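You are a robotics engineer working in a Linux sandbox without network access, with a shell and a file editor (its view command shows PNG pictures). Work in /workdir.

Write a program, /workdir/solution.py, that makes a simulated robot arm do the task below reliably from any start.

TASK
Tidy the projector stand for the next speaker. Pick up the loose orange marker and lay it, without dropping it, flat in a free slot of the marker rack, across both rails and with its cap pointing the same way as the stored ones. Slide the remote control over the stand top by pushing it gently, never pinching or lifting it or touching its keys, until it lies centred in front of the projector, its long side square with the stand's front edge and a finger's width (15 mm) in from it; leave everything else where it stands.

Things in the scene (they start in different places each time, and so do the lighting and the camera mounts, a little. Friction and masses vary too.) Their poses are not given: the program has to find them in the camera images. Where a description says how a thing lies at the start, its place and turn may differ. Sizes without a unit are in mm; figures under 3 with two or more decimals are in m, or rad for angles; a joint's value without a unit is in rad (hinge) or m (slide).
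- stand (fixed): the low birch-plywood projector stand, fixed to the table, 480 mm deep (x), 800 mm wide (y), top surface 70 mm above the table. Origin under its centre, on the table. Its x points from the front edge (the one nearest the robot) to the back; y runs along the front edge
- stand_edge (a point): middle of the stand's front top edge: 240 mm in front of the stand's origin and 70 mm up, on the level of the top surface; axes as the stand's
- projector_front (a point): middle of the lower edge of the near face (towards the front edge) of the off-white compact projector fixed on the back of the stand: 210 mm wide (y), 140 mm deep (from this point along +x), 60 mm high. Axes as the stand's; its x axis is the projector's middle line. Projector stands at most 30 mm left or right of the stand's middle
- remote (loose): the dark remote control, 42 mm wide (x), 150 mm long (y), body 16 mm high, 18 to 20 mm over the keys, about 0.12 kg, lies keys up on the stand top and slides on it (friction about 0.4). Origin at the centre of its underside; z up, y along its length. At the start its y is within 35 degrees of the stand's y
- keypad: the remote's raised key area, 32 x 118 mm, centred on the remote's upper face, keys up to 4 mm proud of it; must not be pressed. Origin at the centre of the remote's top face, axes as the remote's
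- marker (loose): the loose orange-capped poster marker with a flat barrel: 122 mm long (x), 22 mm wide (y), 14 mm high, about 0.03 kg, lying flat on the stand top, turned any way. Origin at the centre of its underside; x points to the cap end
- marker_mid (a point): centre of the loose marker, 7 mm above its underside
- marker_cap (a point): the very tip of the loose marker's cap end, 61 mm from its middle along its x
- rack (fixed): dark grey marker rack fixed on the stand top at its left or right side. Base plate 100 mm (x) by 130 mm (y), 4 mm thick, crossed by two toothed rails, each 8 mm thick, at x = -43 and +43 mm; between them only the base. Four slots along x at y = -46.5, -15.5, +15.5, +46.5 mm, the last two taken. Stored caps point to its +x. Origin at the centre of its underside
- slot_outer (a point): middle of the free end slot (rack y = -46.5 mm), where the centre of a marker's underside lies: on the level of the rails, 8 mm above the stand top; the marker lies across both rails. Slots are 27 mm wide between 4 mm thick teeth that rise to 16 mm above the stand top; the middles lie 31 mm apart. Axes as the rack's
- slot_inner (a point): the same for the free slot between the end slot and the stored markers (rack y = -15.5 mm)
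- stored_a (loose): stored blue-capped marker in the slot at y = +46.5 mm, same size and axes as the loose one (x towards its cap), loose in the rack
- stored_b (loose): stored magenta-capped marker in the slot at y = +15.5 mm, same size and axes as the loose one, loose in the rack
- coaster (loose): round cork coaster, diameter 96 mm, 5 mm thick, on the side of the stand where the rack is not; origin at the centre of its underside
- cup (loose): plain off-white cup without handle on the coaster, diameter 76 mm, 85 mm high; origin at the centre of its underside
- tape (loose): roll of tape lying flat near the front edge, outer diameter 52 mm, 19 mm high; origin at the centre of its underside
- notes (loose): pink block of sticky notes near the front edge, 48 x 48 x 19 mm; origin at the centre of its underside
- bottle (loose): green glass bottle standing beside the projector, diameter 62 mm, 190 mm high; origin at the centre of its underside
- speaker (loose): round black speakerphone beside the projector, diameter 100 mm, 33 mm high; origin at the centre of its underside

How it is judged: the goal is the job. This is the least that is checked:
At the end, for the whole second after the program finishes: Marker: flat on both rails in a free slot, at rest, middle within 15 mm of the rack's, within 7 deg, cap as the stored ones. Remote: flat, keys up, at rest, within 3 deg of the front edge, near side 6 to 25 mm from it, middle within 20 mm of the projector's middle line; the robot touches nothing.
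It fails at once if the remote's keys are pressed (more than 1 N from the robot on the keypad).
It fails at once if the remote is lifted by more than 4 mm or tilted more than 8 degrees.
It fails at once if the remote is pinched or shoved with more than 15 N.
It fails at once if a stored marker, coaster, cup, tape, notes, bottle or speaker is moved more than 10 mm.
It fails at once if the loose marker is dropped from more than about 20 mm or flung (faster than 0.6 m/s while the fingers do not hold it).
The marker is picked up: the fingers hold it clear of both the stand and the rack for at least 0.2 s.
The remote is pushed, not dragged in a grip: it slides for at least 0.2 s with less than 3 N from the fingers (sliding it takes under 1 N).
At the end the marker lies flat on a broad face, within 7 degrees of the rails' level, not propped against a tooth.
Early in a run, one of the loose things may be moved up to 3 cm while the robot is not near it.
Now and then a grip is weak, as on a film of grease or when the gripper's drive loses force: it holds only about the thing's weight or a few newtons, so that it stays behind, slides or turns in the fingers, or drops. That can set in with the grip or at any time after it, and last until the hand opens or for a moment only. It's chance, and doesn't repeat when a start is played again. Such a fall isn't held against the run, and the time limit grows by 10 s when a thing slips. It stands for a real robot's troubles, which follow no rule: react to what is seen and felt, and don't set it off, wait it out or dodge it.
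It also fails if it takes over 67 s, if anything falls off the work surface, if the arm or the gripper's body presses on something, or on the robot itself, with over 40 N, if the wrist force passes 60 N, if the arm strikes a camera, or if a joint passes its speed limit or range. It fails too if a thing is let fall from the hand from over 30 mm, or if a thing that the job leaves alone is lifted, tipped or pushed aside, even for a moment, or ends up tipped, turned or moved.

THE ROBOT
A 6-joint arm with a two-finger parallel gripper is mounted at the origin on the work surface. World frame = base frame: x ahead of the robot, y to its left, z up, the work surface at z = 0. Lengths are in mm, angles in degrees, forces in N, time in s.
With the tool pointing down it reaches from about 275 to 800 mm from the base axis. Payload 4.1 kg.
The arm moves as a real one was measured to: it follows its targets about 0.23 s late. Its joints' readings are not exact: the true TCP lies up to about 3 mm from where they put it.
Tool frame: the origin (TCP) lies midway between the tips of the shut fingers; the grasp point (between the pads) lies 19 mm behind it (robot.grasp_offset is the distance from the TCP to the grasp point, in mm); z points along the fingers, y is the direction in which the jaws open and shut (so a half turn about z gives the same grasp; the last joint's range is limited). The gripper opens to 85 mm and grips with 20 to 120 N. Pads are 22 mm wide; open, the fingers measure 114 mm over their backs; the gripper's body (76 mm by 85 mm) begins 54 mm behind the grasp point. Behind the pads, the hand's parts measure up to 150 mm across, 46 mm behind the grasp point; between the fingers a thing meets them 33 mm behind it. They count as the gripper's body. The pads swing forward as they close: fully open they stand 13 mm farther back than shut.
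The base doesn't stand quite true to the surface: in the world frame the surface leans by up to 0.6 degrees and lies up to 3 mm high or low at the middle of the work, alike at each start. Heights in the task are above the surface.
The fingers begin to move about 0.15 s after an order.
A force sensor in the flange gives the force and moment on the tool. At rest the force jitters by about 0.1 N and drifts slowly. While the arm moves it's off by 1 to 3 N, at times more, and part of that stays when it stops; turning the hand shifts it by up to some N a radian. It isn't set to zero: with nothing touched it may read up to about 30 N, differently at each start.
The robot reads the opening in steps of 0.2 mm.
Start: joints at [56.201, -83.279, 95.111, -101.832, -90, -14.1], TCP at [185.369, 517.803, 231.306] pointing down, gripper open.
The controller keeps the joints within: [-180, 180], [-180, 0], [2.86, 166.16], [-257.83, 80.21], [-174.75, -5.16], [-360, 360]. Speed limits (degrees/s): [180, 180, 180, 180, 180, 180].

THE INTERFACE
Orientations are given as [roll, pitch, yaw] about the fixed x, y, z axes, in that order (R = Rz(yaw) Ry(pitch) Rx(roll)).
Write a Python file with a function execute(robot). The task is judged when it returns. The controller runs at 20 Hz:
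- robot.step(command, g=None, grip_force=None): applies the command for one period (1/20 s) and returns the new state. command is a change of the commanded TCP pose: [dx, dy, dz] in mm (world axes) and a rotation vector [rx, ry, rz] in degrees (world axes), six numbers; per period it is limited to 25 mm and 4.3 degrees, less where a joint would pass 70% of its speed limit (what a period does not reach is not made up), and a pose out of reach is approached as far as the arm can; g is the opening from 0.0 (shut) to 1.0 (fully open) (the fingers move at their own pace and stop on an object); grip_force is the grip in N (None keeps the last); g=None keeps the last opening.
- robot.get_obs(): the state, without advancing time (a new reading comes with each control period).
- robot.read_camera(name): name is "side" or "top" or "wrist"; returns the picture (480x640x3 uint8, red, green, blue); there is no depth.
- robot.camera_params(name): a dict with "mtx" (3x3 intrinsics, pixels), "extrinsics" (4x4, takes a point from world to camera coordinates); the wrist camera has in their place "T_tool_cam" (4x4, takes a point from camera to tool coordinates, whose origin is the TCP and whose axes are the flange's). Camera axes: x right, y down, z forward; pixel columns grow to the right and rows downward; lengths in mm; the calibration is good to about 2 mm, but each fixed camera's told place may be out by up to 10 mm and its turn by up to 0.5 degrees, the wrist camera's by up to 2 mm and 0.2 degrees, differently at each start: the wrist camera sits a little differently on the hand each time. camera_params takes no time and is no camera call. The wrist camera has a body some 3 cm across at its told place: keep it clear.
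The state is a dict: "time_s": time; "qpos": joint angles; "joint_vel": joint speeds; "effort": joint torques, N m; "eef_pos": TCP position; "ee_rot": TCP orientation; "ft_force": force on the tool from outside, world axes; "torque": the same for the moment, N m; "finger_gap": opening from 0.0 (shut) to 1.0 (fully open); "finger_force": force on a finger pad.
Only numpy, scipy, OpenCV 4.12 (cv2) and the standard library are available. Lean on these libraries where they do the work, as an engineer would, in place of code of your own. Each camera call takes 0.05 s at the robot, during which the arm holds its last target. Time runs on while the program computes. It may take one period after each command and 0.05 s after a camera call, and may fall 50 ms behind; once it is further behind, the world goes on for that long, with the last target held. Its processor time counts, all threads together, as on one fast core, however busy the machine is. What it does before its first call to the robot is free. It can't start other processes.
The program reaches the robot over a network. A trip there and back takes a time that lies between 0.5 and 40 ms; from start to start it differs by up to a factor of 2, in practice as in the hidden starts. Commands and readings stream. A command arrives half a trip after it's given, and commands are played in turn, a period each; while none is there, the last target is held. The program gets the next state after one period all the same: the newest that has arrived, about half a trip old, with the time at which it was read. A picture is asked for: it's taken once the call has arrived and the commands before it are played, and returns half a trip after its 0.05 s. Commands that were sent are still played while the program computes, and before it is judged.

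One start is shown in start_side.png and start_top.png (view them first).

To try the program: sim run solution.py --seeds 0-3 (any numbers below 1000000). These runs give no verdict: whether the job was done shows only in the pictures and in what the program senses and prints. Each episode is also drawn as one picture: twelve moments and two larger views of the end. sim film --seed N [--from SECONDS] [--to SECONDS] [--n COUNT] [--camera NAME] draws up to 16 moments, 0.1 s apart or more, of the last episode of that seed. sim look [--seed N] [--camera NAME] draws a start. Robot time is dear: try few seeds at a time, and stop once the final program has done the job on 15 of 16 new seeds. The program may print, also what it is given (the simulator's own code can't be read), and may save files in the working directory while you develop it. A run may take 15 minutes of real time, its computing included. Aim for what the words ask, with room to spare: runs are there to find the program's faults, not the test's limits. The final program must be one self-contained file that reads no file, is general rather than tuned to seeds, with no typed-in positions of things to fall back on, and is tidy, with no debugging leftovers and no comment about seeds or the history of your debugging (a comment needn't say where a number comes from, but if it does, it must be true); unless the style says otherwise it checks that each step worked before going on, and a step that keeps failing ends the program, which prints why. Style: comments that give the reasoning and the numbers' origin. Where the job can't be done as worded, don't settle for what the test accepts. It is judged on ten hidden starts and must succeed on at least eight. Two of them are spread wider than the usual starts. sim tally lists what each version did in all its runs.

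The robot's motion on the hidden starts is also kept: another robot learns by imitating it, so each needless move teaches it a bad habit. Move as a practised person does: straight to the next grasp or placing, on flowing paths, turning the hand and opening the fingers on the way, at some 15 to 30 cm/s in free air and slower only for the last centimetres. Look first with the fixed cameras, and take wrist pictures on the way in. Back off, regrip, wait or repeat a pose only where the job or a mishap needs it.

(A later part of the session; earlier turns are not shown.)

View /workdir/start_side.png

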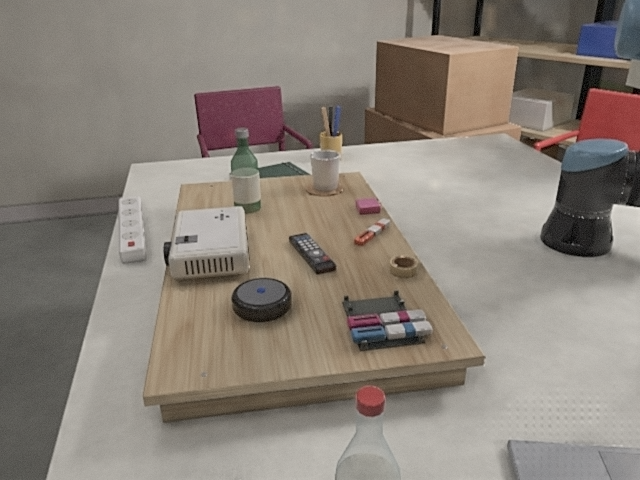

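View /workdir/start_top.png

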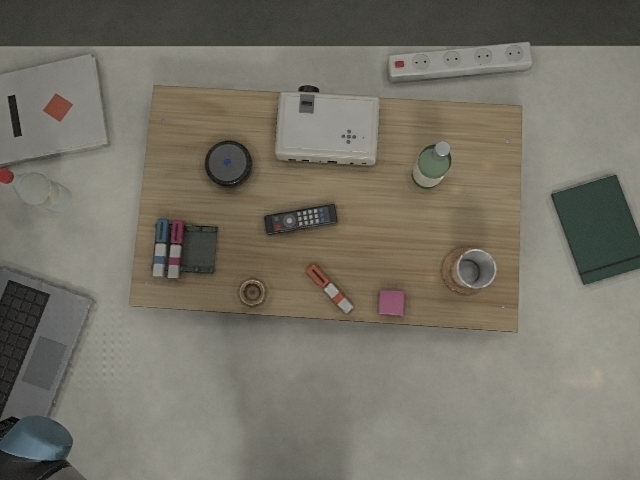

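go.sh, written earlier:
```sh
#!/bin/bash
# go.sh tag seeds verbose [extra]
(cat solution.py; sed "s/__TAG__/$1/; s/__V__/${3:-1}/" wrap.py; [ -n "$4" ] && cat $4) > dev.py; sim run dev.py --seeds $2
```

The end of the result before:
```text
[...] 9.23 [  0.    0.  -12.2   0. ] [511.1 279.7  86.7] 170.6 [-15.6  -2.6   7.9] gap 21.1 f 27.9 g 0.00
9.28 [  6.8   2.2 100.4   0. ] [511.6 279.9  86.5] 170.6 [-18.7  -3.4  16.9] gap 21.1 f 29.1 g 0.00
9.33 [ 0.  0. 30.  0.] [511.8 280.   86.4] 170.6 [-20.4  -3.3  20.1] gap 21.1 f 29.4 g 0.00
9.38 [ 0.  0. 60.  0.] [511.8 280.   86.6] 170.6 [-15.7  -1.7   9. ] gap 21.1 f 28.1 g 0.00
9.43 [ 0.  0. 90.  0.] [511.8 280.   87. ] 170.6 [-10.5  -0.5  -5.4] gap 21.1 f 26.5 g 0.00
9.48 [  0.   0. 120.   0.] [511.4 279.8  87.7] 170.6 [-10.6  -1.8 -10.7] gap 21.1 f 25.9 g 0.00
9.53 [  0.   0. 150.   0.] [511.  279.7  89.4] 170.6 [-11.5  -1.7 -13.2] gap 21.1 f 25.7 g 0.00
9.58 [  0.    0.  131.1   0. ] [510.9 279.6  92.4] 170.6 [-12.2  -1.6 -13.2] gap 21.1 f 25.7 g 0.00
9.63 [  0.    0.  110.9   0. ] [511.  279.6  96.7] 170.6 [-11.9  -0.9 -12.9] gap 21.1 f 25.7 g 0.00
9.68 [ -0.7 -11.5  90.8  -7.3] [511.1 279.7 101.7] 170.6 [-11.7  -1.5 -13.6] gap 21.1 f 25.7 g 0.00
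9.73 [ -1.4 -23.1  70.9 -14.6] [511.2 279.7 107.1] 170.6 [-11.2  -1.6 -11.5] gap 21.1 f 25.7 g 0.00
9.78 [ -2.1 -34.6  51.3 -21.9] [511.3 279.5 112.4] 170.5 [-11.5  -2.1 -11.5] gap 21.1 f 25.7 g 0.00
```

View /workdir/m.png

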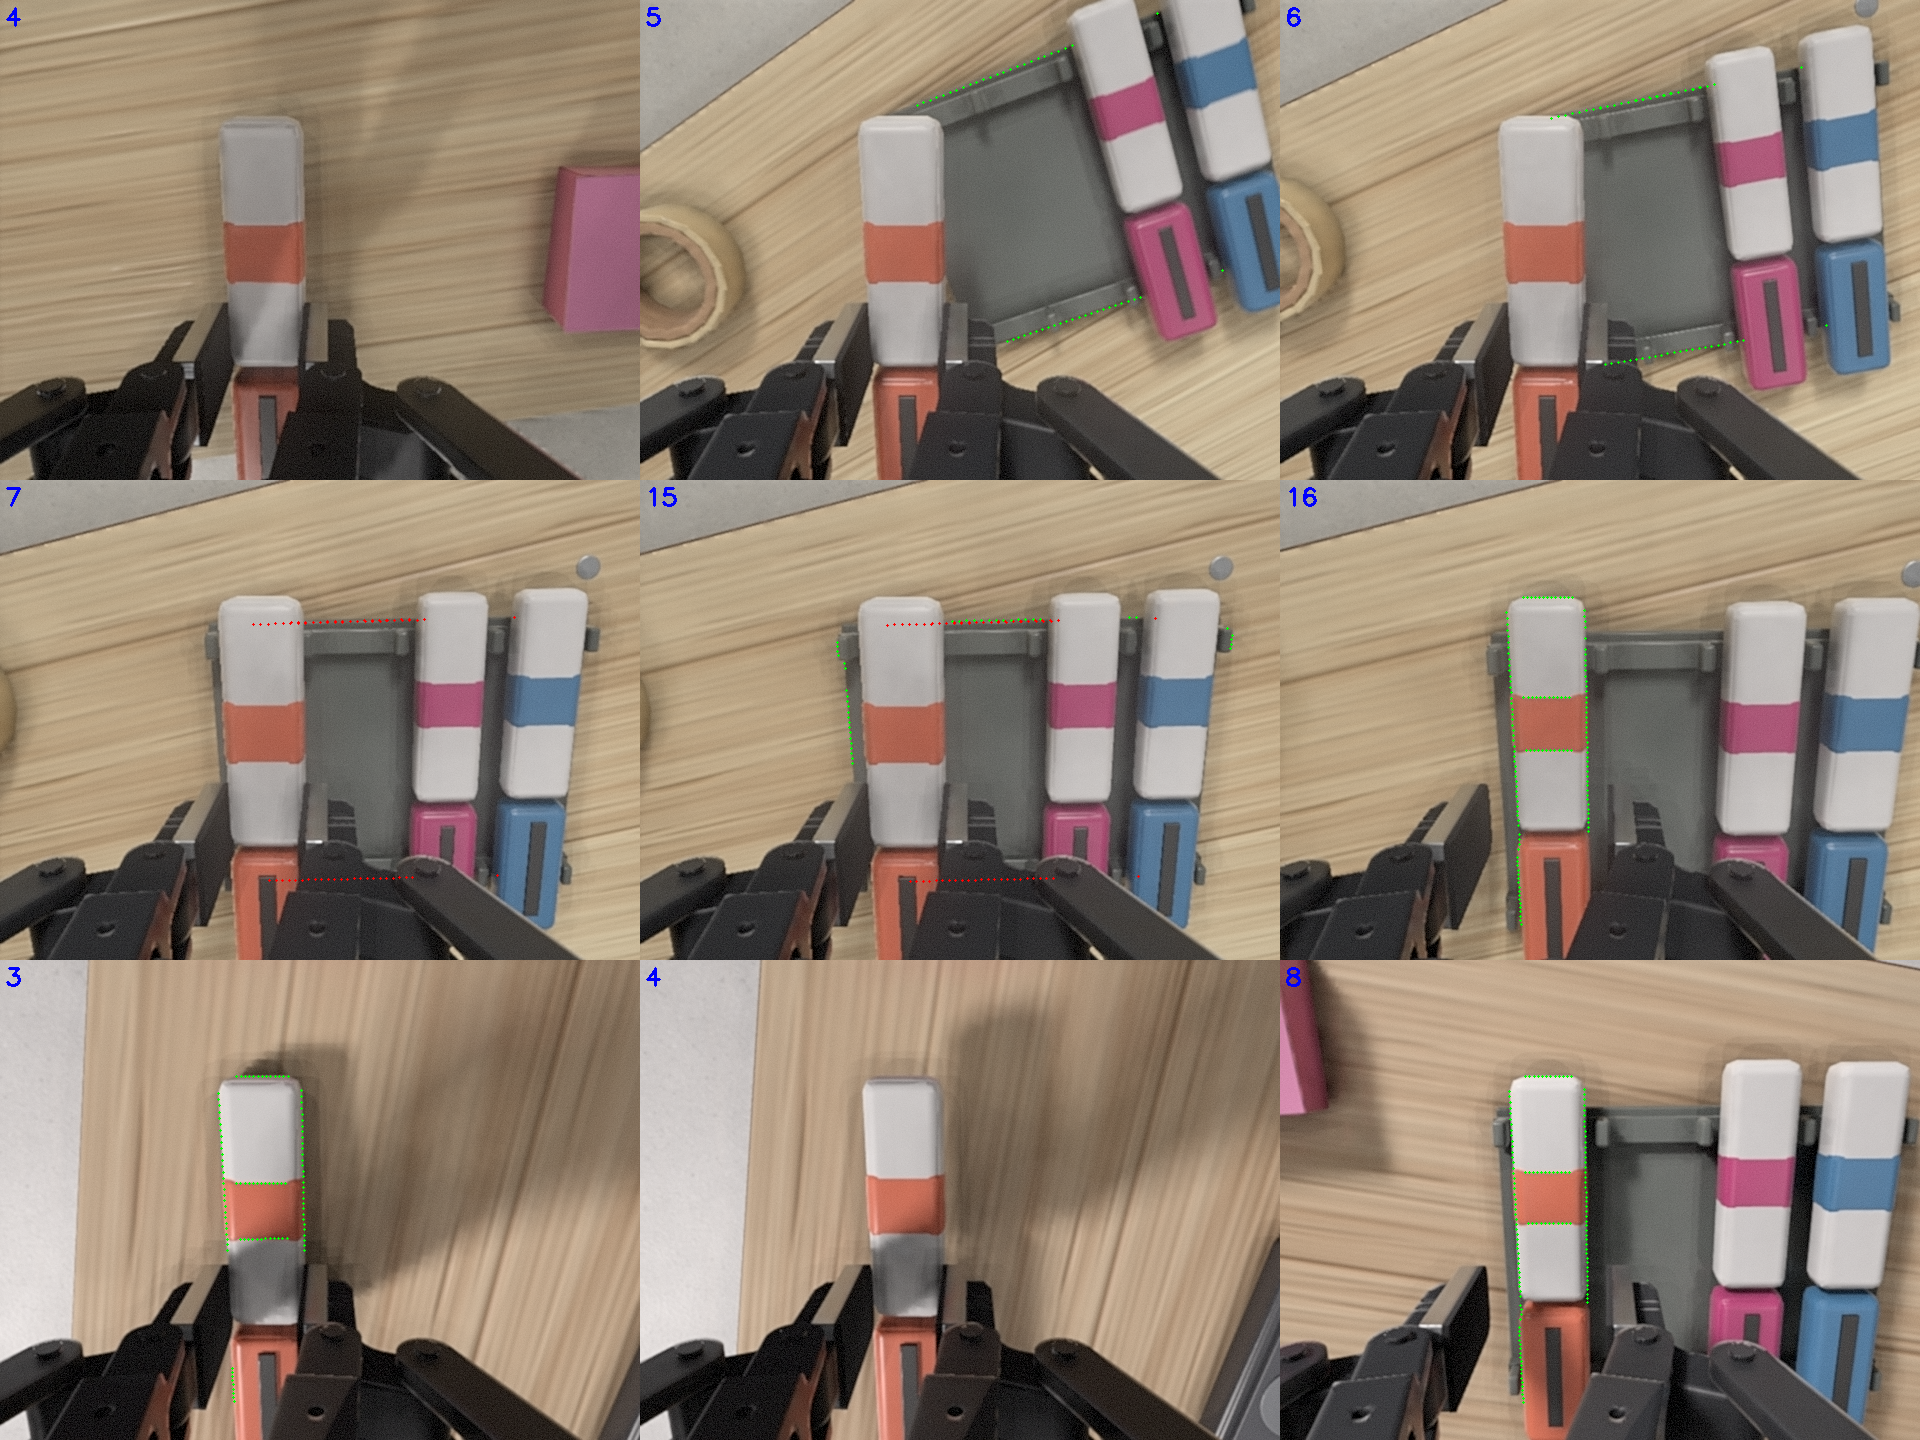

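```bash
cd /workdir; python3 - <<'E'
s=open('solution.py').read()
def rep(a,b):
    global s
    assert a in s,a
    s=s.replace(a,b)
a=s.index("def approach(");b=s.index("# ------------------------------------------------------------------------------------ remote")
s=s[:a]+'''def approach(arm, track, goal, look_height, top, wary=False):
    """Bring the hand to `goal()` beside a thing, refining the thing's track on the way in.

    The fingertips stay `look_height` above the stand until the thing has been seen, and no higher
    than `top`. If `wary`, they feel their way down from the height of the things around, and
    stop at whatever they meet. Raises Mishap.
    """
    # One picture as the thing comes into view, and one as the hand is nearly in line: by then
    # it moves slowly, and all of the thing shows between or ahead of the fingers.
    marks = [] if track.seen else [45, 10]
    misses, deadline = 0, arm.time + 12
    while marks or not arm.arrived(goal(), 2.5):
        target = goal()
        if arm.time > deadline:
            raise Failure("the arm does not reach its target")
        astride = arm.command[2] < target[2] + 10  # already down: small corrections stay down
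        if marks or arm.distance(target) > (12 if astride else 3):
            # Once the thing is seen the commands may go lower: the arm is 25 mm behind them.
            tips = 35 if not marks else look_height - 20 * track.seen
            level = track.pose[2] - pad_retreat(arm.opening)
            arm.travel(target, level + tips, top=level + top)
        elif sink(arm, target, *((20, 20) if wary else (4, 35)), limit=6):
            if arm.pose[2] > target[2] + (22 if wary else 7):
                raise Mishap("a finger landed on something")
            arm.step([0, 0, 3, 0])  # clear of what it touched, even as shutting swings the pads
            return
        if marks and arm.distance(target, arm.pose) < marks[0]:
            if track.find(arm.look(), 55, 24) or len(marks) > 1:
                marks.pop(0)
            elif (misses := misses + 1) > 3:
                raise Mishap("the wrist camera does not see it")


# ------------------------------------------------------------------------------------ marker

PICK_OPENING = 37.0     # 8 mm on either side of the barrel, yet slim beside neighbours
TIP_HEIGHT = 5.0        # fingertips above the marker's underside: covers the camera's height error
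CARRY_HEIGHT = 42.0     # marker's underside above the stand; nothing on the way is over 23 mm high
SLOT = np.array([0, -46.5, 8, 0])  # the end slot has no neighbour, so both fingers have room
TOUCH_FORCE = 4.0       # above the sensor's 1 to 3 N of error in motion


def band_in(view):
    """Column, row and size in pixels of the held marker's orange band, or None."""
    window = np.zeros_like(view.blind)
    view.cover(window, view.hand, box(3, 50, -13, 13, -4, 10))
    count, _, stats, centres = cv2.connectedComponentsWithStats(
        window & (view.maps["orange"] > 0.5))
    if count < 2:
        return None
    largest = 1 + stats[1:, cv2.CC_STAT_AREA].argmax()
    return np.r_[centres[largest], np.sqrt(stats[largest, cv2.CC_STAT_AREA])]


class MarkerJob:
    """Pick up the marker and lay it in the rack, starting over after a slip or a miss."""

    def __init__(self, arm, layout, view):
        self.arm, self.layout = arm, layout
        self.top_rack = layout.require(view, "rack")
        self.marker = Track(MARKER, layout.require(view, "marker") + layout.shift, 4)
        self.home = None     # where the marker first lay: level, and known to be free
        self.fallen = False  # after a fall it may be propped up on something
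        self.held = None     # the marker's pose in the hand
        self.band = None     # its band in the wrist picture when it was gripped
        self.droop = 0.0     # how much lower than `held` says a part of it may have slipped

    @property
    def surface(self):
        return STAND_TOP if self.home is None else self.home[2]

    def run(self):
        for attempts_left in (4, 3, 2, 1, 0):
            try:
                self.pick()
                self.lay(self.carry())
                return
            except Mishap as mishap:
                print(f"{self.arm.time:.1f} s, marker: {mishap}")
            if attempts_left:
                self.find_again()
        raise Failure("the marker could not be racked in five attempts")

    def grasp_pose(self):
        """Grip at the middle, so the weight cannot turn the marker, with the camera over the
        barrel. At the rack the camera then faces the front edge, as it must for pushing."""
        pose = compose(self.marker.pose, [0, 0, TIP_HEIGHT, 180])
        if self.home is not None:  # the height of a tilted marker cannot be trusted
            pose[2] = self.surface + TIP_HEIGHT
        return pose

    def hand_for(self, marker):
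        return compose(marker, invert(self.held))

    def pick(self):
        arm = self.arm
        arm.opening = PICK_OPENING
        # From 70 mm up both of the marker's ends are in view; their distance gives the height.
        approach(arm, self.marker, self.grasp_pose, look_height=70, top=165, wary=self.fallen)
        if self.home is None:
            self.home = self.marker.pose
        arm.opening = 0
        for count in range(20):
            before = arm.gap
            arm.step()
            if count > 3 and arm.gap < PICK_OPENING - 5 and abs(before - arm.gap) < 0.5:
                break
        if not 19 < arm.gap < 25:
            raise Mishap(f"the fingers shut to {arm.gap:.0f} mm, not on its 22 mm width")
        if arm.state["finger_force"] < GRIP_FORCE / 2:
            raise Mishap("the grip is weak")
        # Marker and rack are both measured by the wrist camera, so its mounting error cancels.
        view = arm.look()
        self.held = np.array([relative(view.hand, self.marker.pose)[0], 0,
                              self.surface - view.hand[2], 180])
        gripped = Track(MARKER, compose(view.hand, self.held), 0.3)
        self.band, self.droop = band_in(view), 0.0
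        level = gripped.add(view) and self.band is not None and (
            not self.fallen or abs(self.marker.pose[2] - self.surface) < 4)
        if not level:
            self.put_back()
            raise Mishap("it does not lie level in the fingers")
        self.held = relative(view.hand, gripped.pose)

    def check_grip(self, view):
        """The band moves 4 pixels per mm that the marker slides along, about 1 per mm that it
        sinks, and 1 per 2 deg of tilt, which lowers one rail's spot by 1.5 mm."""
        band = band_in(view)
        slip = np.inf if band is None else np.abs(band - self.band).max()
        if slip > 8:  # its low end could brush things on the way
            self.put_back()
            raise Mishap("it shifted in the fingers")
        self.droop = 1.5 * slip if slip > 2 else 0.0

    def check_held(self):
        if self.arm.gap < 17:
            self.fallen = True
            raise Mishap("it slipped out of the fingers")

    def carry(self):
        """Carry the marker to just above the slot, and return the slot's pose."""
        arm = self.arm
        rack = Track(RACK, np.r_[self.top_rack[:2], self.surface, self.top_rack[3]], 3)
        side = np.sign(relative(compose(rack.pose, SLOT), arm.command)[1])
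        # The held marker hides the rack's outer edge from 28 mm short of the slot on the outer
        # side to 8 mm on the inner side. So that edge is measured at the first two of these
        # distances; the last picture, in line, adds the far teeth and with them the height.
        marks = [75, 45, 4] if side < 0 else [70, 25, 4]
        lifted, misses, sidestep = False, 0, 0
        while marks:
            clear = self.surface + CARRY_HEIGHT + self.droop - self.held[2]
            slot = compose(rack.pose, SLOT)
            turn_left = abs(arm.error(self.hand_for(slot))[3])
            # Finish turning first, so that the last stretch runs straight across the slots.
            short = side * min(6 * turn_left, 80) + sidestep
            target = self.hand_for(compose(slot, [0, short, 0, 0]))
            if rack.seen and arm.distance(self.hand_for(slot)) < 5 and not sidestep:
                arm.steer(target, clear - 16, sink=70)  # still 10 mm above the teeth
            else:
                arm.travel(target, clear, slope=0.1, top=clear + 10)
            self.check_held()
            left = relative(self.hand_for(compose(slot, [0, sidestep, 0, 0])), arm.pose)
            due = np.hypot(*left[:2]) < marks[0] and abs(left[3]) < marks[0] / 3
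            if not due and (lifted or arm.pose[2] < clear - 25):
                continue
            lifted, view = True, arm.look()
            self.check_grip(view)
            if not due:
                continue
            view.cover(view.blind, compose(view.hand, self.held), box(-63, 63, -12, 12, 0, 15))
            seen = rack.find(view, 35, 4)
            if len(marks) > 1 or (seen and np.sum(rack.rows[:, 1] < -63) >= 8):
                marks.pop(0)
            elif (misses := misses + 1) > 4:
                self.put_back()
                raise Mishap("the wrist camera does not see the rack")
            else:
                sidestep = 12  # towards the inner slot, which uncovers the outer edge
        self.layout.shift = (rack.pose - self.top_rack) * [1, 1, 1, 0]
        return compose(rack.pose, SLOT)

    def lower(self, target, slow_from, creep, limit):
        """Lower the marker until it touches down or the hand has come to `target`."""
        arm = self.arm
        deadline = arm.time + 6
        while arm.distance(target) > 3:
            arm.steer(target, arm.command[2])
        while not arm.arrived(target, 0.7) and arm.time < deadline:
            self.check_held()
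            if sink(arm, target, slow_from, creep, limit):
                return

    def release(self):
        arm = self.arm
        arm.opening = PICK_OPENING
        deadline = arm.time + 1
        while arm.gap < 28 and arm.time < deadline:
            arm.steer(arm.command)

    def put_back(self):
        """Set the marker down where it first lay, which levels it for a new grip."""
        arm = self.arm
        target = self.hand_for(self.home)
        # Close to home it goes straight down; from farther off, with room for a hanging end.
        while arm.distance(target) > 12:
            self.check_held()
            arm.travel(target, self.surface + CARRY_HEIGHT + 25, slope=0)
        self.lower(target, 20, 25, limit=8)
        self.fallen = False

    def lay(self, slot):
        arm = self.arm
        seated = self.hand_for(slot)
        # Feel for the rails from 2 mm above where they were seen to 6 mm below.
        self.lower(seated - [0, 0, 6, 0], 8 + self.droop, 12, TOUCH_FORCE)
        if arm.pose[2] > seated[2] + 5 + self.droop:  # the teeth stand 8 mm above the rails
            self.put_back()
            raise Mishap("it met something above the rails")
        self.release()
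        # Check on the way up, which leads on to the remote.
        above = arm.command + [0, 0, 60, 0]
        while arm.command[2] < above[2] - 25:
            arm.steer(above)
        laid = Track(MARKER, slot, 3, tolerance=0.8)
        seen = laid.add(arm.look(), reaches=(25, 5))
        off = relative(slot, laid.pose)
        # Between the teeth it has about 3 mm of play each way, or 4 deg.
        if not seen or np.any(np.abs(off) > [10, 4, 6, 4.5]):
            self.fallen = True
            raise Mishap("it does not lie true in the slot")

    def find_again(self):
        """Look between the fingers, then from higher up, and only then with the top camera."""
        arm = self.arm
        self.release()
        if not self.fallen and self.home is not None:
            self.marker = Track(MARKER, np.r_[arm.pose[:2], self.surface, arm.pose[3] + 180], 0.5)
            if self.marker.find(arm.look(), 25, 8):
                return
        self.move_to(np.r_[arm.command[:2], self.surface + 120, arm.command[3]])
        below = np.r_[arm.pose[:2], self.surface, 0]
        score, pose = search(arm.look(), MARKER, below, (150, 150), range(0, 360, 10), 4)
        if score < 0.55:
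            # 130 mm in front of the stand the arm is out of the top camera's way.
            aside = compose(self.layout.stand, [-130, 0, 0, 0])
            self.move_to(np.r_[aside[:2], arm.command[2:]])
            pose = self.layout.require(arm.look_from_top(), "marker") + self.layout.shift
        pose[2] = self.surface
        self.marker = Track(MARKER, pose, 6, tolerance=1.2)

    def move_to(self, target):
        deadline = self.arm.time + 5
        while not self.arm.arrived(target, 15) and self.arm.time < deadline:
            self.arm.steer(target)


'''+s[b:]
rep('''class Failure(Exception):
    """A step that cannot be completed; the message says why."""
''','''class Failure(Exception):
    """The job cannot be completed; the message says why."""


class Mishap(Failure):
    """A step went wrong in a way that another attempt may mend."""
''')
rep("FULL_OPENING = 85.0\n","FULL_OPENING = 85.0\nGRIP_FORCE = 25.0  # N: near the gripper's least, and some 80 times the marker's weight\n")
rep("        # 25 N is near the gripper's least and some 80 times the marker's weight.\n","")
rep("grip_force=25","grip_force=GRIP_FORCE")
rep('''height_doubt):
        self.model, self.pose, self.height = model, pose.copy(), pose[2]
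''','''height_doubt, tolerance=0.6):
        self.model, self.pose, self.height = model, pose.copy(), pose[2]
        self.tolerance = tolerance  # how far from the model an edge point may be and still agree
''')
rep("reaches=(14, 5), tolerance=0.6):","reaches=(14, 5)):")
rep("/ tolerance","/ self.tolerance");rep("> tolerance:","> self.tolerance:")
rep("[-240, 0, 0, 0]), 15)","[-240, 0, 0, 0]), 15, tolerance=3)");rep("stand.add(view, tolerance=3)","stand.add(view)")
rep("Track(model, pose, 0.1)","Track(model, pose, 0.1, tolerance=1.5)");rep("reaches=(4, 3), tolerance=1.5)","reaches=(4, 3))")
rep('''        problem = approach(arm, track, stance_pose, look_height=60, top=80)
        if problem is not None:
            raise Failure(f"at the remote, {problem}")
''','''        approach(arm, track, stance_pose, look_height=60, top=80)
''')
open('solution.py','w').write(s)
w=open('wrap.py').read(); w=w[:w.index("_lower = ")]
w+='''_lower = MarkerJob.lower
def _l(self, t, *a, **k):
    _lower(self, t, *a, **k); print('  lowered to %.1f over expected' % (self.arm.pose[2] - t[2] - 6), 'held', self.held.round(1), 'droop %.1f' % self.droop)
MarkerJob.lower = _l
_rel = relative
_lay = MarkerJob.lay
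def _ly(self, slot):
    _lay(self, slot); print('  laid off', relative(slot, LOG['fits'][-1][3]).round(1), 'min pad force %.1f' % min(o['finger_force'] for c, o, g in LOG['steps'] if g == 0 and o['finger_gap'] < .26))
MarkerJob.lay = _ly
'''
open('wrap.py','w').write(w)
E
./go.sh d 8-10 1 | grep -v "FRONT_EDGE\|REMOTE True"
```

```text
seed 8: ran (17.89 s, 0.16 s of it while the program computed)
  peaks (forces smoothed over 0.04 s; joint_speed as a share of its limit): {'wrist_N': 11.46, 'joint_speed': 0.35}
  printed:
      t2.77 pic 1 MARKER True [482.2  37.4  69.1 185.5] 117 rel [  10.9  -25.2 -104.5  178.4] v [  75. -126. -109.  -17.]
      t2.98 pic 2 MARKER True [481.8  37.8  67.3 185.7] 251 rel [   2.5   -5.3  -88.7 -178.9] v [ 30. -50. -63.  -6.]
      t4.34 pic 3 MARKER True [481.4  37.5  67.4 186.4] 101 rel [  -0.5   -0.2   -5.1 -179.3] v [ 0. -0. -0. -0.]
      t7.62 pic 5 RACK True [512.7 322.6  68.5  -3.5] 77 rel [  12.2 -120.9  -51.  -173.6] v [ 12. 135.  -4.  28.]
      t7.88 pic 6 RACK True [512.9 322.8  68.1  -3.6] 140 rel [   2.7  -88.8  -50.  -177.7] v [  9. 120.  -7.   8.]
      t8.39 pic 7 RACK True [513.  322.1  66.9  -3.6] 164 rel [   0.1  -49.3  -42.3 -179.2] v [  1.  25. -49.   1.]
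      lowered to -0.9 over expected held [  -0.5   -0.2   -5.1 -179.3] droop 0.0
      t10.01 pic 8 MARKER True [509.7 275.6  76.7  -4.5] 155 rel [ -0.1   0.  -13.9 179.8] v [  1.   0. 101.  -0.]
      laid off [-0.4 -0.2  1.9 -0.9] min pad force 25.3
    The remote lies 14.5 mm from the edge, 0.3 mm off the middle line and -0.5 deg out of square.
    d/run_d_4975.pkl
seed 9: ran (18.78 s, 0.3 s of it while the program computed)
  peaks (forces smoothed over 0.04 s; joint_speed as a share of its limit): {'wrist_N': 14.42, 'joint_speed': 0.34}
  printed:
      t2.94 pic 1 MARKER True [494.3  -3.   70.5 174.2] 124 rel [  10.4  -37.5 -104.   176.4] v [  75. -126. -109.  -19.]
      t3.37 pic 2 MARKER True [493.2  -2.5  67.5 174.6] 256 rel [  -3.8   -7.9  -73.2 -179.6] v [-12. -47. -88.  -1.]
      t4.63 pic 3 MARKER True [492.7  -4.   67.7 175.3] 104 rel [  -0.5   -1.5   -5.1 -179.3] v [ 0.  0. -0.  0.]
      t8.02 pic 5 RACK True [517.  321.8  67.   -8.8] 106 rel [  22.8 -113.8  -61.5 -172.5] v [ 22. 139.  -5.  27.]
      t8.23 pic 6 RACK True [517.  321.5  67.2  -8.9] 198 rel [  13.   -87.7  -59.7 -176.3] v [  6. 106.  -9.  11.]
      t8.79 pic 7 RACK True [517.1 321.   66.9  -8.9] 222 rel [   0.5  -50.4  -51.  -179.3] v [ -1.  23. -49.   1.]
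      lowered to 4.2 over expected held [  -0.5   -1.5   -5.1 -179.3] droop 8.6
      t10.76 pic 8 MARKER True [509.6 275.2  76.3  -9.5] 144 rel [  -0.2   -1.5  -19.3 -179.9] v [  1.   0. 100.  -0.]
      laid off [-0.3  0.   1.4 -0.6] min pad force 2.2
    The remote lies 15.4 mm from the edge, 0.9 mm off the middle line and -0.1 deg out of square.
    d/run_d_33.pkl
seed 10: ran (17.83 s, 0.34 s of it while the program computed)
  peaks (forces smoothed over 0.04 s; joint_speed as a share of its limit): {'wrist_N': 15.77, 'joint_speed': 0.43}
  printed:
      t2.77 pic 1 MARKER True [499.   -1.9  67.4 216. ] 112 rel [  -5.4  -43.5 -109.5  179.9] v [  84. -145. -111.  -10.]
      t3.21 pic 2 MARKER True [498.8  -2.   66.7 216.1] 247 rel [  -1.3   -6.2  -74.6 -178.8] v [ 20. -38. -98.   5.]
      t4.47 pic 3 MARKER True [498.4  -1.9  66.8 216.8] 100 rel [  -0.3    0.4   -5.2 -179.3] v [ 0. -0. -0.  0.]
      t7.50 pic 5 RACK True [ 539.1 -312.7   71.5   -8.7] 105 rel [  -8.9   21.5  -47.4 -174.7] v [ -12. -159.   -8.   19.]
      t7.91 pic 6 RACK True [ 538.8 -312.7   70.8   -8.5] 156 rel [  -2.2  -22.7  -45.4 -178.2] v [ -1. -94.  -6.   4.]
      t8.28 pic 7 RACK True [ 538.8 -312.8   70.8   -8.3] 178 rel [   0.2  -42.9  -38.  -178.9] v [ -2. -22. -49.   1.]
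      lowered to -0.9 over expected held [  -0.3    0.4   -5.2 -179.3] droop 0.0
      t9.89 pic 8 MARKER True [ 531.7 -359.7   80.1   -9. ] 163 rel [   0.     1.1  -14.3 -179.9] v [  1.  -1. 101.  -0.]
      laid off [-0.2 -0.9  1.3 -0.7] min pad force 25.0
    The remote lies 14.3 mm from the edge, -0.0 mm off the middle line and -0.5 deg out of square.
    d/run_d_4215.pkl
seed 8 drawn, picture: /workdir/pics/film_15_8.png
seed 9 drawn, picture: /workdir/pics/film_15_9.png
seed 10 drawn, picture: /workdir/pics/film_15_10.png
3 run
```

```bash
cd /workdir; python3 - <<'E'
s=open('solution.py').read()
def rep(a,b):
    global s
    assert a in s,a
    s=s.replace(a,b)
rep('''        self.held = relative(view.hand, gripped.pose)
''','''        # The pads set its direction; the middle of the visible barrel says where it lies.
        barrel = relative(view.hand, compose(gripped.pose, [-40, 0, 0, 0]))
        self.held[:2] = barrel[0] - 40, barrel[1]
''')
rep("        gone, misses, last = 0.0, 0, arm.time + 0.4\n","""        # A picture every 50 mm, and one near the end, when the stand's edge has come into view.
        gone, misses, marks = 0.0, 0, list(np.arange(4, relative(self.goal, remote)[0] - 20, 50))
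""")
rep('''            if arm.time > last + 0.45:
''','''            if marks and there[0] < marks[-1]:
                marks.pop()
''')
rep("last, misses = arm.time, 0 if seen is not None else misses + 1","misses = 0 if seen is not None else misses + 1")
rep("if misses > 2:","if misses > 1:")
open('solution.py','w').write(s)
E
./go.sh e 20-27 0
```

```text
seed 20: ran (16.51 s, 0.13 s of it while the program computed)
  peaks (forces smoothed over 0.04 s; joint_speed as a share of its limit): {'wrist_N': 17.86, 'joint_speed': 0.42}
  printed:
      lowered to 1.8 over expected held [  0.3  -0.6  -5.3 180. ] droop 0.0
      laid off [0.9 0.1 0.9 0. ] min pad force 26.0
    The remote lies 15.8 mm from the edge, 0.3 mm off the middle line and -0.0 deg out of square.
    d/run_e_4081.pkl
seed 21: ran (16.47 s, 0.47 s of it while the program computed)
  peaks (forces smoothed over 0.04 s; joint_speed as a share of its limit): {'wrist_N': 17.1, 'joint_speed': 0.35}
  printed:
      lowered to 1.4 over expected held [ -0.1  -0.7  -5.3 180. ] droop 0.0
      laid off [0.6 0.1 1.1 0. ] min pad force 25.8
    The remote lies 15.8 mm from the edge, 0.6 mm off the middle line and -0.1 deg out of square.
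    d/run_e_1496.pkl
seed 22: ran (18.34 s, 0.28 s of it while the program computed)
  peaks (forces smoothed over 0.04 s; joint_speed as a share of its limit): {'wrist_N': 8.46, 'joint_speed': 0.28}
  printed:
      lowered to -0.7 over expected held [ -0.6  -0.5  -5.3 180. ] droop 0.0
      laid off [-0.5  0.1  1.4  0.2] min pad force 25.3
    The remote lies 15.8 mm from the edge, 0.8 mm off the middle line and 0.0 deg out of square.
    d/run_e_57.pkl
seed 23: ran (17.5 s, 0.36 s of it while the program computed)
  peaks (forces smoothed over 0.04 s; joint_speed as a share of its limit): {'wrist_N': 14.73, 'joint_speed': 0.43}
  printed:
      lowered to 1.0 over expected held [  0.2  -0.7  -5.3 180. ] droop 0.0
      laid off [ 0.3 -0.4  1.4 -0. ] min pad force 26.0
    The remote lies 15.2 mm from the edge, 0.3 mm off the middle line and -0.1 deg out of square.
    d/run_e_3156.pkl
seed 24: ran (17.32 s, 0.38 s of it while the program computed)
  peaks (forces smoothed over 0.04 s; joint_speed as a share of its limit): {'wrist_N': 15.65, 'joint_speed': 0.31}
  printed:
      lowered to 0.3 over expected held [ -0.2   1.1  -5.3 180. ] droop 0.0
      laid off [0.1 0.1 1.4 0.1] min pad force 25.3
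    The remote lies 15.9 mm from the edge, 0.1 mm off the middle line and -0.0 deg out of square.
    d/run_e_259.pkl
seed 25: ran (17.27 s, 0.28 s of it while the program computed)
  peaks (forces smoothed over 0.04 s; joint_speed as a share of its limit): {'wrist_N': 17.84, 'joint_speed': 0.42}
  printed:
      lowered to 2.1 over expected held [  0.    0.6  -5.3 180. ] droop 0.0
      laid off [ 0.9 -0.2  1.4 -0.3] min pad force 26.0
    The remote lies 15.5 mm from the edge, 0.3 mm off the middle line and -0.1 deg out of square.
    d/run_e_777.pkl
seed 26: ran (17.36 s, 0.11 s of it while the program computed)
  peaks (forces smoothed over 0.04 s; joint_speed as a share of its limit): {'wrist_N': 13.96, 'joint_speed': 0.41}
  printed:
      lowered to -0.1 over expected held [  0.3  -0.   -5.3 180. ] droop 0.0
      laid off [-0.  -0.3  2.6 -0.3] min pad force 25.7
    The remote lies 14.9 mm from the edge, 0.2 mm off the middle line and -0.3 deg out of square.
    d/run_e_1596.pkl
seed 27: ran (17.17 s, 0.15 s of it while the program computed)
  peaks (forces smoothed over 0.04 s; joint_speed as a share of its limit): {'wrist_N': 19.69, 'joint_speed': 0.41}
  printed:
      lowered to 0.8 over expected held [  0.2  -1.7  -5.3 180. ] droop 0.0
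      laid off [ 0.7 -0.6  0.3  0.2] min pad force 25.8
    The remote lies 15.4 mm from the edge, 0.0 mm off the middle line and 0.0 deg out of square.
    d/run_e_2169.pkl
seed 20 drawn, picture: /workdir/pics/film_23_20.png
seed 21 drawn, picture: /workdir/pics/film_23_21.png
seed 22 drawn, picture: /workdir/pics/film_23_22.png
seed 23 drawn, picture: /workdir/pics/film_23_23.png
seed 24 drawn, picture: /workdir/pics/film_23_24.png
seed 25 drawn, picture: /workdir/pics/film_23_25.png
seed 26 drawn, picture: /workdir/pics/film_23_26.png
seed 27 drawn, picture: /workdir/pics/film_23_27.png
8 run
```

```bash
cd /workdir; cat > chk.py <<'E'
import sys,glob,pickle,cv2,numpy as np
from solution import *
out=[]
for f in sys.argv[1:]:
    L=pickle.load(open(f,'rb')); a=L['pics'][0][1]; b=L['end'][0]; P=L['P']['top']
    va,vb=(View(i,P['mtx'],P['extrinsics']) for i in(a,b)); lay=Layout(va); s=''
    for n in('tape','notes','speaker','bottle'):
        p,q=lay.locate(va,n),lay.locate(vb,n); s+=' %s %s'%(n,'hidden' if p is None or q is None else '%.1f'%np.hypot(*(p-q)[:2]))
    F=np.array([o['finger_force'] for c,o,g in L['steps'] if g>.5]+[0])
    print(f,s,'pad force in push %.1f'%F[len(F)//3:].max())
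    m=cv2.addWeighted(a,.5,b,.5,0)[80:360,100:560,::-1]; w=cv2.resize(L['end'][1][:330],(460,237))[...,::-1]
    out.append(np.vstack([m,w]))
while len(out)%4: out.append(out[0]*0)
cv2.imwrite('m.png',np.vstack([np.hstack(out[k:k+4]) for k in range(0,len(out),4)]))
E
python3 chk.py d/run_e_*; cat > plot.py <<'E'
import sys,pickle,cv2,numpy as np
out=[]
for f in sys.argv[1:]:
    L=pickle.load(open(f,'rb')); t=np.array([o['time_s'] for c,o,g in L['steps']]); p=np.array([o['eef_pos'] for c,o,g in L['steps']]); y=np.unwrap([o['ee_rot'][2] for c,o,g in L['steps']],period=360)
    v=np.linalg.norm(np.diff(p,axis=0),axis=1)/np.diff(t); w=np.diff(y)/np.diff(t)
    im=np.full((420,1900,3),255,np.uint8); k=1400/t[-1]
    for s in range(int(t[-1])+1): cv2.line(im,(int(s*k),0),(int(s*k),420),(225,)*3); cv2.putText(im,str(s),(int(s*k),415),0,.4,(0,0,0))
    for T,a,c in((t[1:],v,(0,0,255)),(t,(p[:,2]-60)*2,(255,0,0)),(t[1:],abs(w)*2,(0,160,0)),(t,[o['finger_gap']*85 for c,o,g in L['steps']],(0,0,0))):
        cv2.polylines(im,[np.int32(np.c_[T*k,400-np.array(a)])],False,c,1,cv2.LINE_AA)
    for q in p: cv2.circle(im,(int(1700-q[1]*.5),int(410-(q[0]-150)*.75)),1,(0,0,0),-1)
    out.append(im)
cv2.imwrite('m2.png',np.vstack(out))
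E
python3 plot.py d/run_e_4081.pkl d/run_e_57.pkl d/run_d_33.pkl
```

View /workdir/m.png

View /workdir/m2.png

```text
d/run_e_1496.pkl  tape 1.5 notes 2.2 speaker 0.0 bottle 0.0 pad force in push 0.2
d/run_e_1596.pkl  tape 0.0 notes 1.6 speaker 3.0 bottle 0.0 pad force in push 0.2
d/run_e_2169.pkl  tape 0.0 notes 3.5 speaker 0.0 bottle 0.0 pad force in push 0.2
d/run_e_259.pkl  tape 0.0 notes 0.2 speaker 0.0 bottle 0.0 pad force in push 0.3
d/run_e_3156.pkl  tape 0.0 notes 1.9 speaker 0.0 bottle 0.0 pad force in push 0.2
d/run_e_4081.pkl  tape 0.0 notes 0.4 speaker 3.0 bottle 0.0 pad force in push 0.3
d/run_e_57.pkl  tape 0.0 notes 3.9 speaker 0.0 bottle 0.0 pad force in push 0.3
d/run_e_777.pkl  tape 0.0 notes 0.1 speaker 0.0 bottle 0.0 pad force in push 0.2
```

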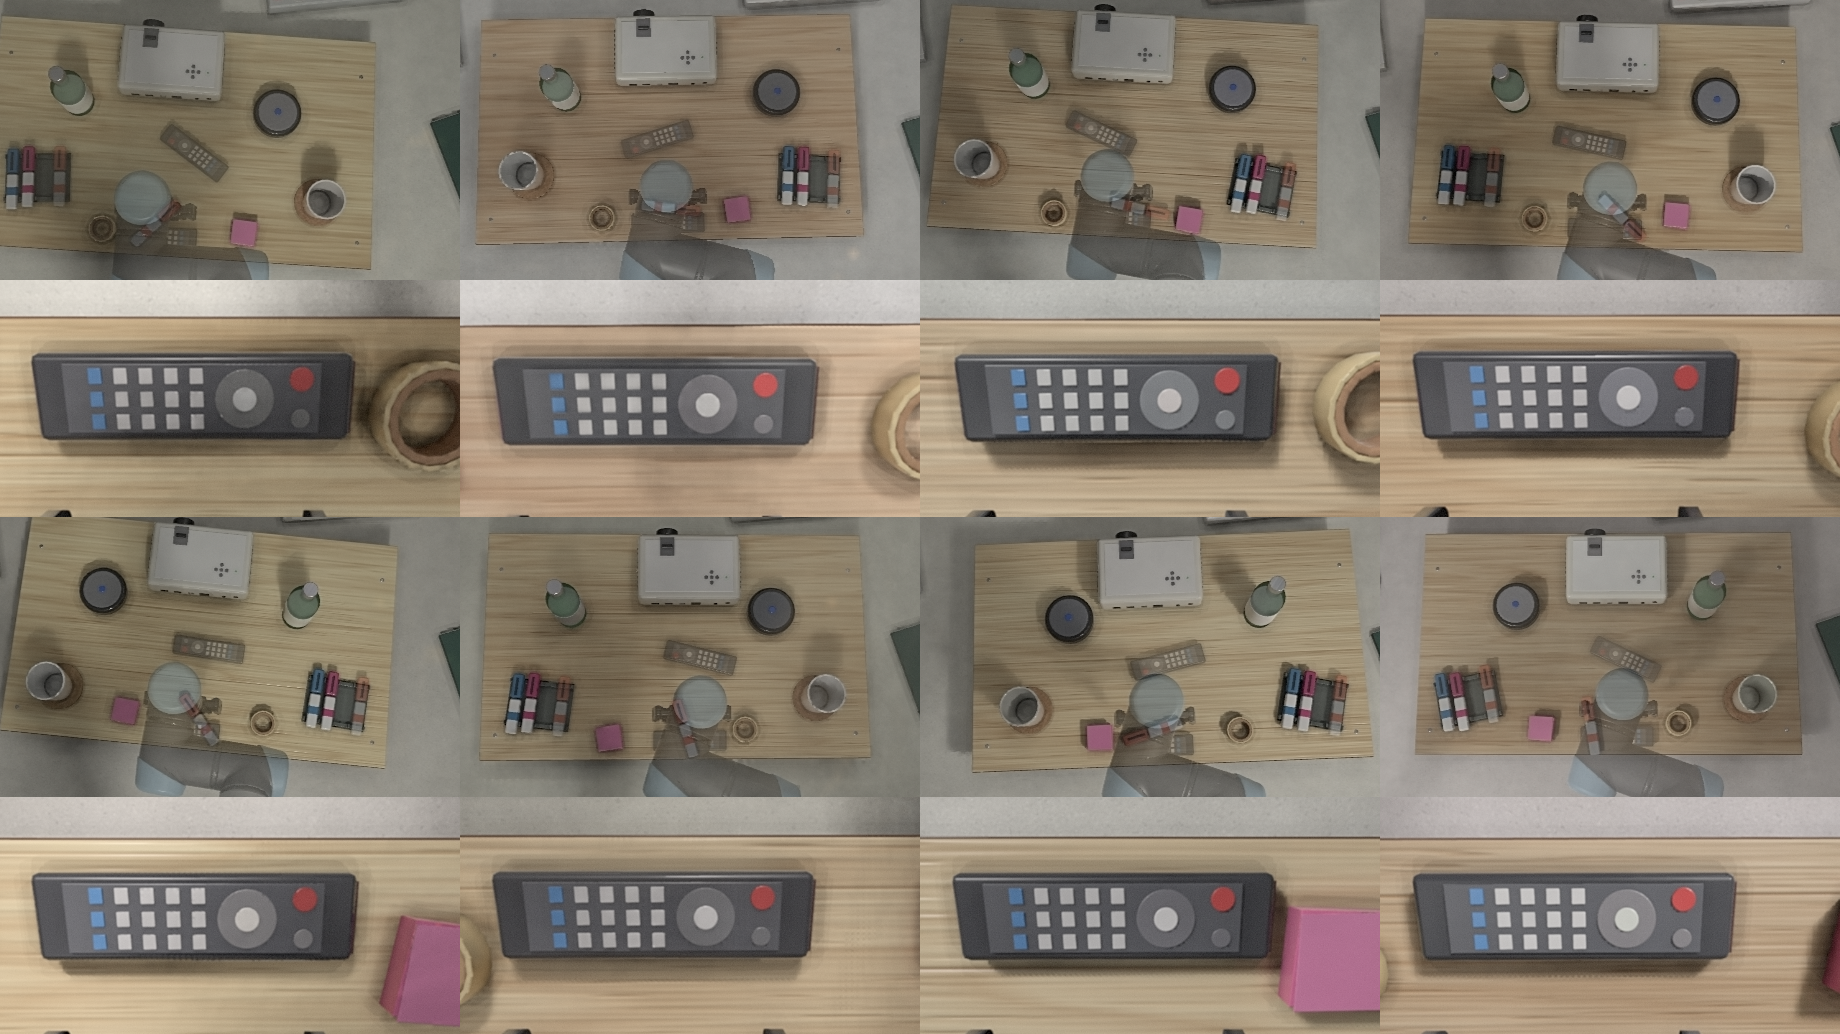

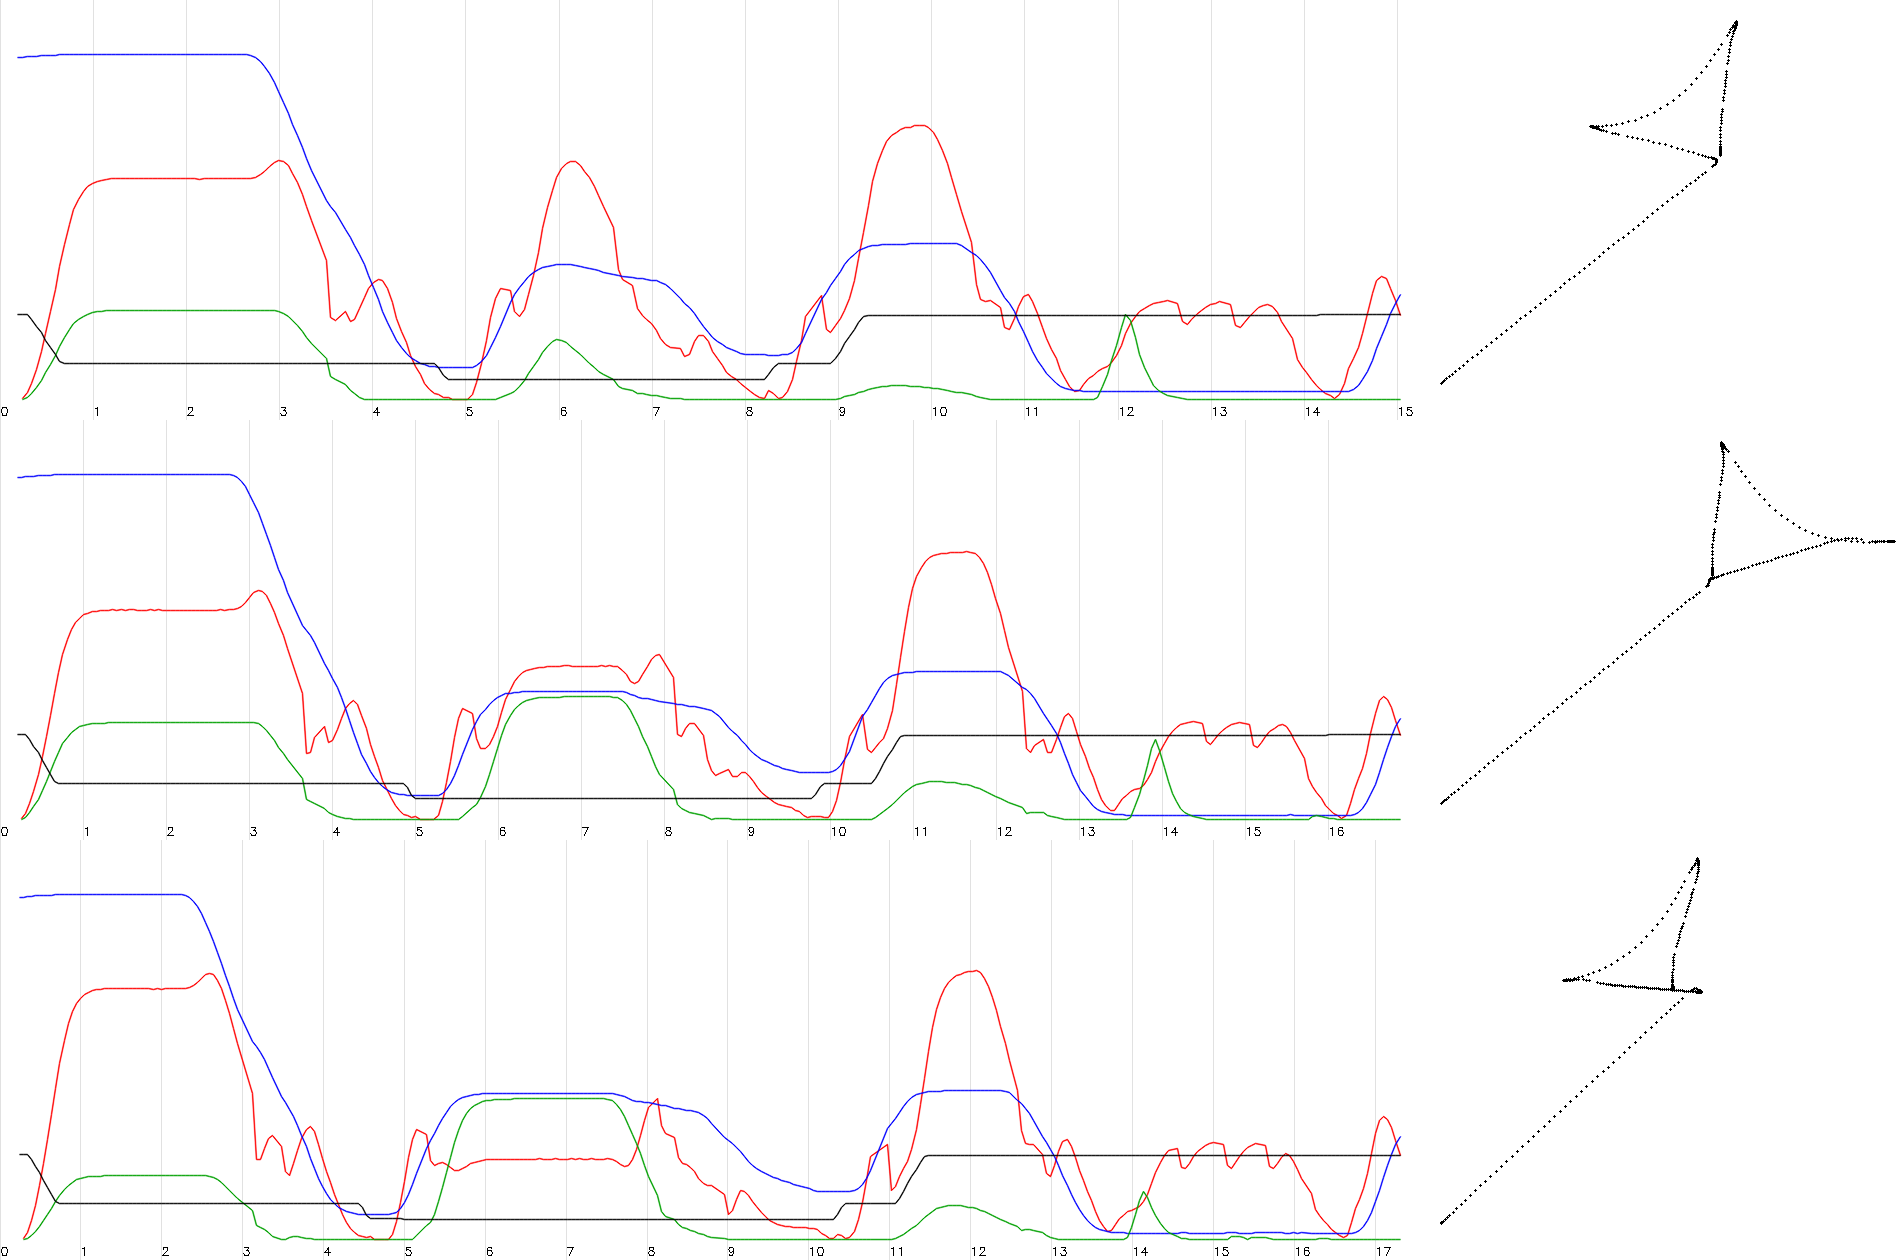

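```bash
cd /workdir; cat > t7.py <<'E'
import sys,pickle,cv2,numpy as np
from solution import *
for f in sys.argv[1:]:
    L=pickle.load(open(f,'rb')); a=L['pics'][0][1]; b=L['end'][0]; P=L['P']['top']
    va,vb=(View(i,P['mtx'],P['extrinsics']) for i in(a,b)); lay=Layout(va)
    p=lay.locate(va,'notes'); u,v=np.int32(va.project(p[None,:3])[0]); c=[]
    for w in(va,vb):
        m=cv2.moments(w.maps['pink'][v-24:v+25,u-24:u+25].astype(np.float32)); c.append(np.array([m['m10'],m['m01']])/m['m00'])
    t=Track(NOTES,p,.1,1.5); print(f,'centroid shift mm %.2f'%(2.05*np.hypot(*(c[0]-c[1]))),t.add(va,reaches=(4,3)),len(measure_edges(va,NOTES,p,4)))
E
python3 t7.py d/run_e_*
```

```text
d/run_e_1496.pkl centroid shift mm 0.17 True 20
d/run_e_1596.pkl centroid shift mm 0.07 True 20
d/run_e_2169.pkl centroid shift mm 0.20 True 20
d/run_e_259.pkl centroid shift mm 0.04 True 20
d/run_e_3156.pkl centroid shift mm 0.16 True 20
d/run_e_4081.pkl centroid shift mm 0.15 False 20
d/run_e_57.pkl centroid shift mm 0.88 True 20
d/run_e_777.pkl centroid shift mm 0.54 True 20
```

```bash
cd /workdir; sed -i 's|count = min(int(length / 4), 50)  # every 4 pixels: closer samples share their noise|count = min(int(length / 3), 40)  # every 3 pixels: closer samples share their noise|' solution.py
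cat > t8.py <<'E'
import sys,pickle,cv2,numpy as np
from solution import *
for f in sys.argv[1:]:
    L=pickle.load(open(f,'rb')); P=L['P']['top']; tops=[View(i,P['mtx'],P['extrinsics']) for n,i,*_ in L['pics'] if n=='top']; lay=Layout(tops[0])
    w={}
    for k,n,ok,p,uv in L['fits']:
        if ok and L['pics'][k][0]=='wrist': w.setdefault(n,p)
    print(f,*[(n,(w[n.upper()]-lay.locate(tops[0],n))[:2].round(0)) for n in('marker','rack','remote')],[None if (q:=lay.locate(tops[1],n)) is None else round(float(np.hypot(*(q-lay.locate(tops[0],n))[:2])),1) for n in('remote','tape','notes')])
E
python3 t8.py d/run_[cde]_*
cat > x_drop.tpl <<'E'
_st=Spy.step; S=dict(n=0,p=None)
def _step(s,c,**k):
    o=s.r.get_obs()
    if S['p'] is None and k['g']==0 and o['finger_force']>15: S['p']=np.array(o['eef_pos'])
    if S['p'] is not None and (S['n'] or np.linalg.norm(o['eef_pos']-S['p'])>__D__ or __D__==0):
        S['n']+=1
        if S['n']==1: print('INJECT at',o['time_s'])
        if S['n']<=__N__: k['g']=.30
    return _st(s,c,**k)
Spy.step=_step
E
sed 's/__D__/0.3/g;s/__N__/10/' x_drop.tpl > x1.py; sed 's/__D__/45/g;s/__N__/6/' x_drop.tpl > x2.py; ./go.sh f 28 0 x1.py;  ./go.sh f 29 0 x2.py
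```

```text
d/run_c_1034.pkl ('marker', array([ 7., -3.])) ('rack', array([ 8., -2.])) ('remote', array([ 7., -2.])) [0.1, 0.0, 0.6]
d/run_c_1256.pkl ('marker', array([ 3., -1.])) ('rack', array([0., 2.])) ('remote', array([1., 1.])) [0.3, 0.0, None]
d/run_c_1993.pkl ('marker', array([5., 2.])) ('rack', array([2., 1.])) ('remote', array([4., 1.])) [0.1, 0.0, 2.1]
d/run_c_33.pkl ('marker', array([-10.,  -8.])) ('rack', array([-8.,  1.])) ('remote', array([-8., -4.])) [0.1, None, 3.6]
d/run_c_3756.pkl ('marker', array([7., 1.])) ('rack', array([7., 4.])) ('remote', array([6., 3.])) [0.0, 0.0, None]
d/run_c_4975.pkl ('marker', array([-1.,  4.])) ('rack', array([0., 5.])) ('remote', array([2., 3.])) [0.2, 0.0, None]
d/run_d_33.pkl ('marker', array([-10.,  -8.])) ('rack', array([-9., -2.])) ('remote', array([-9., -4.])) [0.1, None, 3.6]
d/run_d_4215.pkl ('marker', array([-1., -1.])) ('rack', array([ 3., -4.])) ('remote', array([ 2., -3.])) [0.1, 0.0, 2.9]
d/run_d_4975.pkl ('marker', array([-0.,  4.])) ('rack', array([0., 5.])) ('remote', array([2., 3.])) [0.2, 0.0, None]
d/run_e_1496.pkl ('marker', array([-6., -8.])) ('rack', array([-7., -8.])) ('remote', array([-5., -9.])) [0.2, None, 0.2]
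d/run_e_1596.pkl ('marker', array([12., -9.])) ('rack', array([16., -6.])) ('remote', array([16., -1.])) [0.1, 0.0, 0.1]
d/run_e_2169.pkl ('marker', array([-2.,  2.])) ('rack', array([-6.,  5.])) ('remote', array([-5.,  3.])) [0.2, 1.5, 0.1]
d/run_e_259.pkl ('marker', array([ 10., -12.])) ('rack', array([  9., -14.])) ('remote', array([  8., -14.])) [0.2, None, 0.3]
d/run_e_3156.pkl ('marker', array([1., 8.])) ('rack', array([3., 6.])) ('remote', array([2., 6.])) [0.4, 0.0, 3.2]
d/run_e_4081.pkl ('marker', array([3., 6.])) ('rack', array([4., 7.])) ('remote', array([3., 7.])) [0.1, 0.0, None]
d/run_e_57.pkl ('marker', array([5., 3.])) ('rack', array([6., 2.])) ('remote', array([6., 3.])) [0.3, 0.0, 0.5]
d/run_e_777.pkl ('marker', array([10., -1.])) ('rack', array([11.,  1.])) ('remote', array([ 9., -2.])) [0.5, 0.0, None]
seed 28: ran (22.17 s, 0.17 s of it while the program computed)
  peaks (forces smoothed over 0.04 s; joint_speed as a share of its limit): {'wrist_N': 14.57, 'joint_speed': 0.41}
  printed:
    INJECT at 4.5083
    5.3 s, marker: it slipped out of the fingers
      lowered to -0.4 over expected held [ -0.1   0.5  -5.3 180. ] droop 0.0
      laid off [-0.5 -0.2  1.7 -0. ] min pad force 0.0
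    The remote lies 16.6 mm from the edge, 0.6 mm off the middle line and 0.1 deg out of square.
    d/run_f_339.pkl
seed 28 drawn, picture: /workdir/pics/film_24_28.png
1 run
seed 29: ran (24.5 s, 0.4 s of it while the program computed)
  peaks (forces smoothed over 0.04 s; joint_speed as a share of its limit): {'wrist_N': 18.52, 'joint_speed': 0.41}
  printed:
    INJECT at 5.5667
    6.1 s, marker: it slipped out of the fingers
      lowered to 2.1 over expected held [  0.1  -0.7  -5.3 180. ] droop 0.0
      laid off [ 0.4 -0.7  2.9 -0. ] min pad force 0.0
    The remote lies 16.3 mm from the edge, -0.3 mm off the middle line and 0.3 deg out of square.
    d/run_f_1088.pkl
seed 29 drawn, picture: /workdir/pics/film_25_29.png
1 run
```

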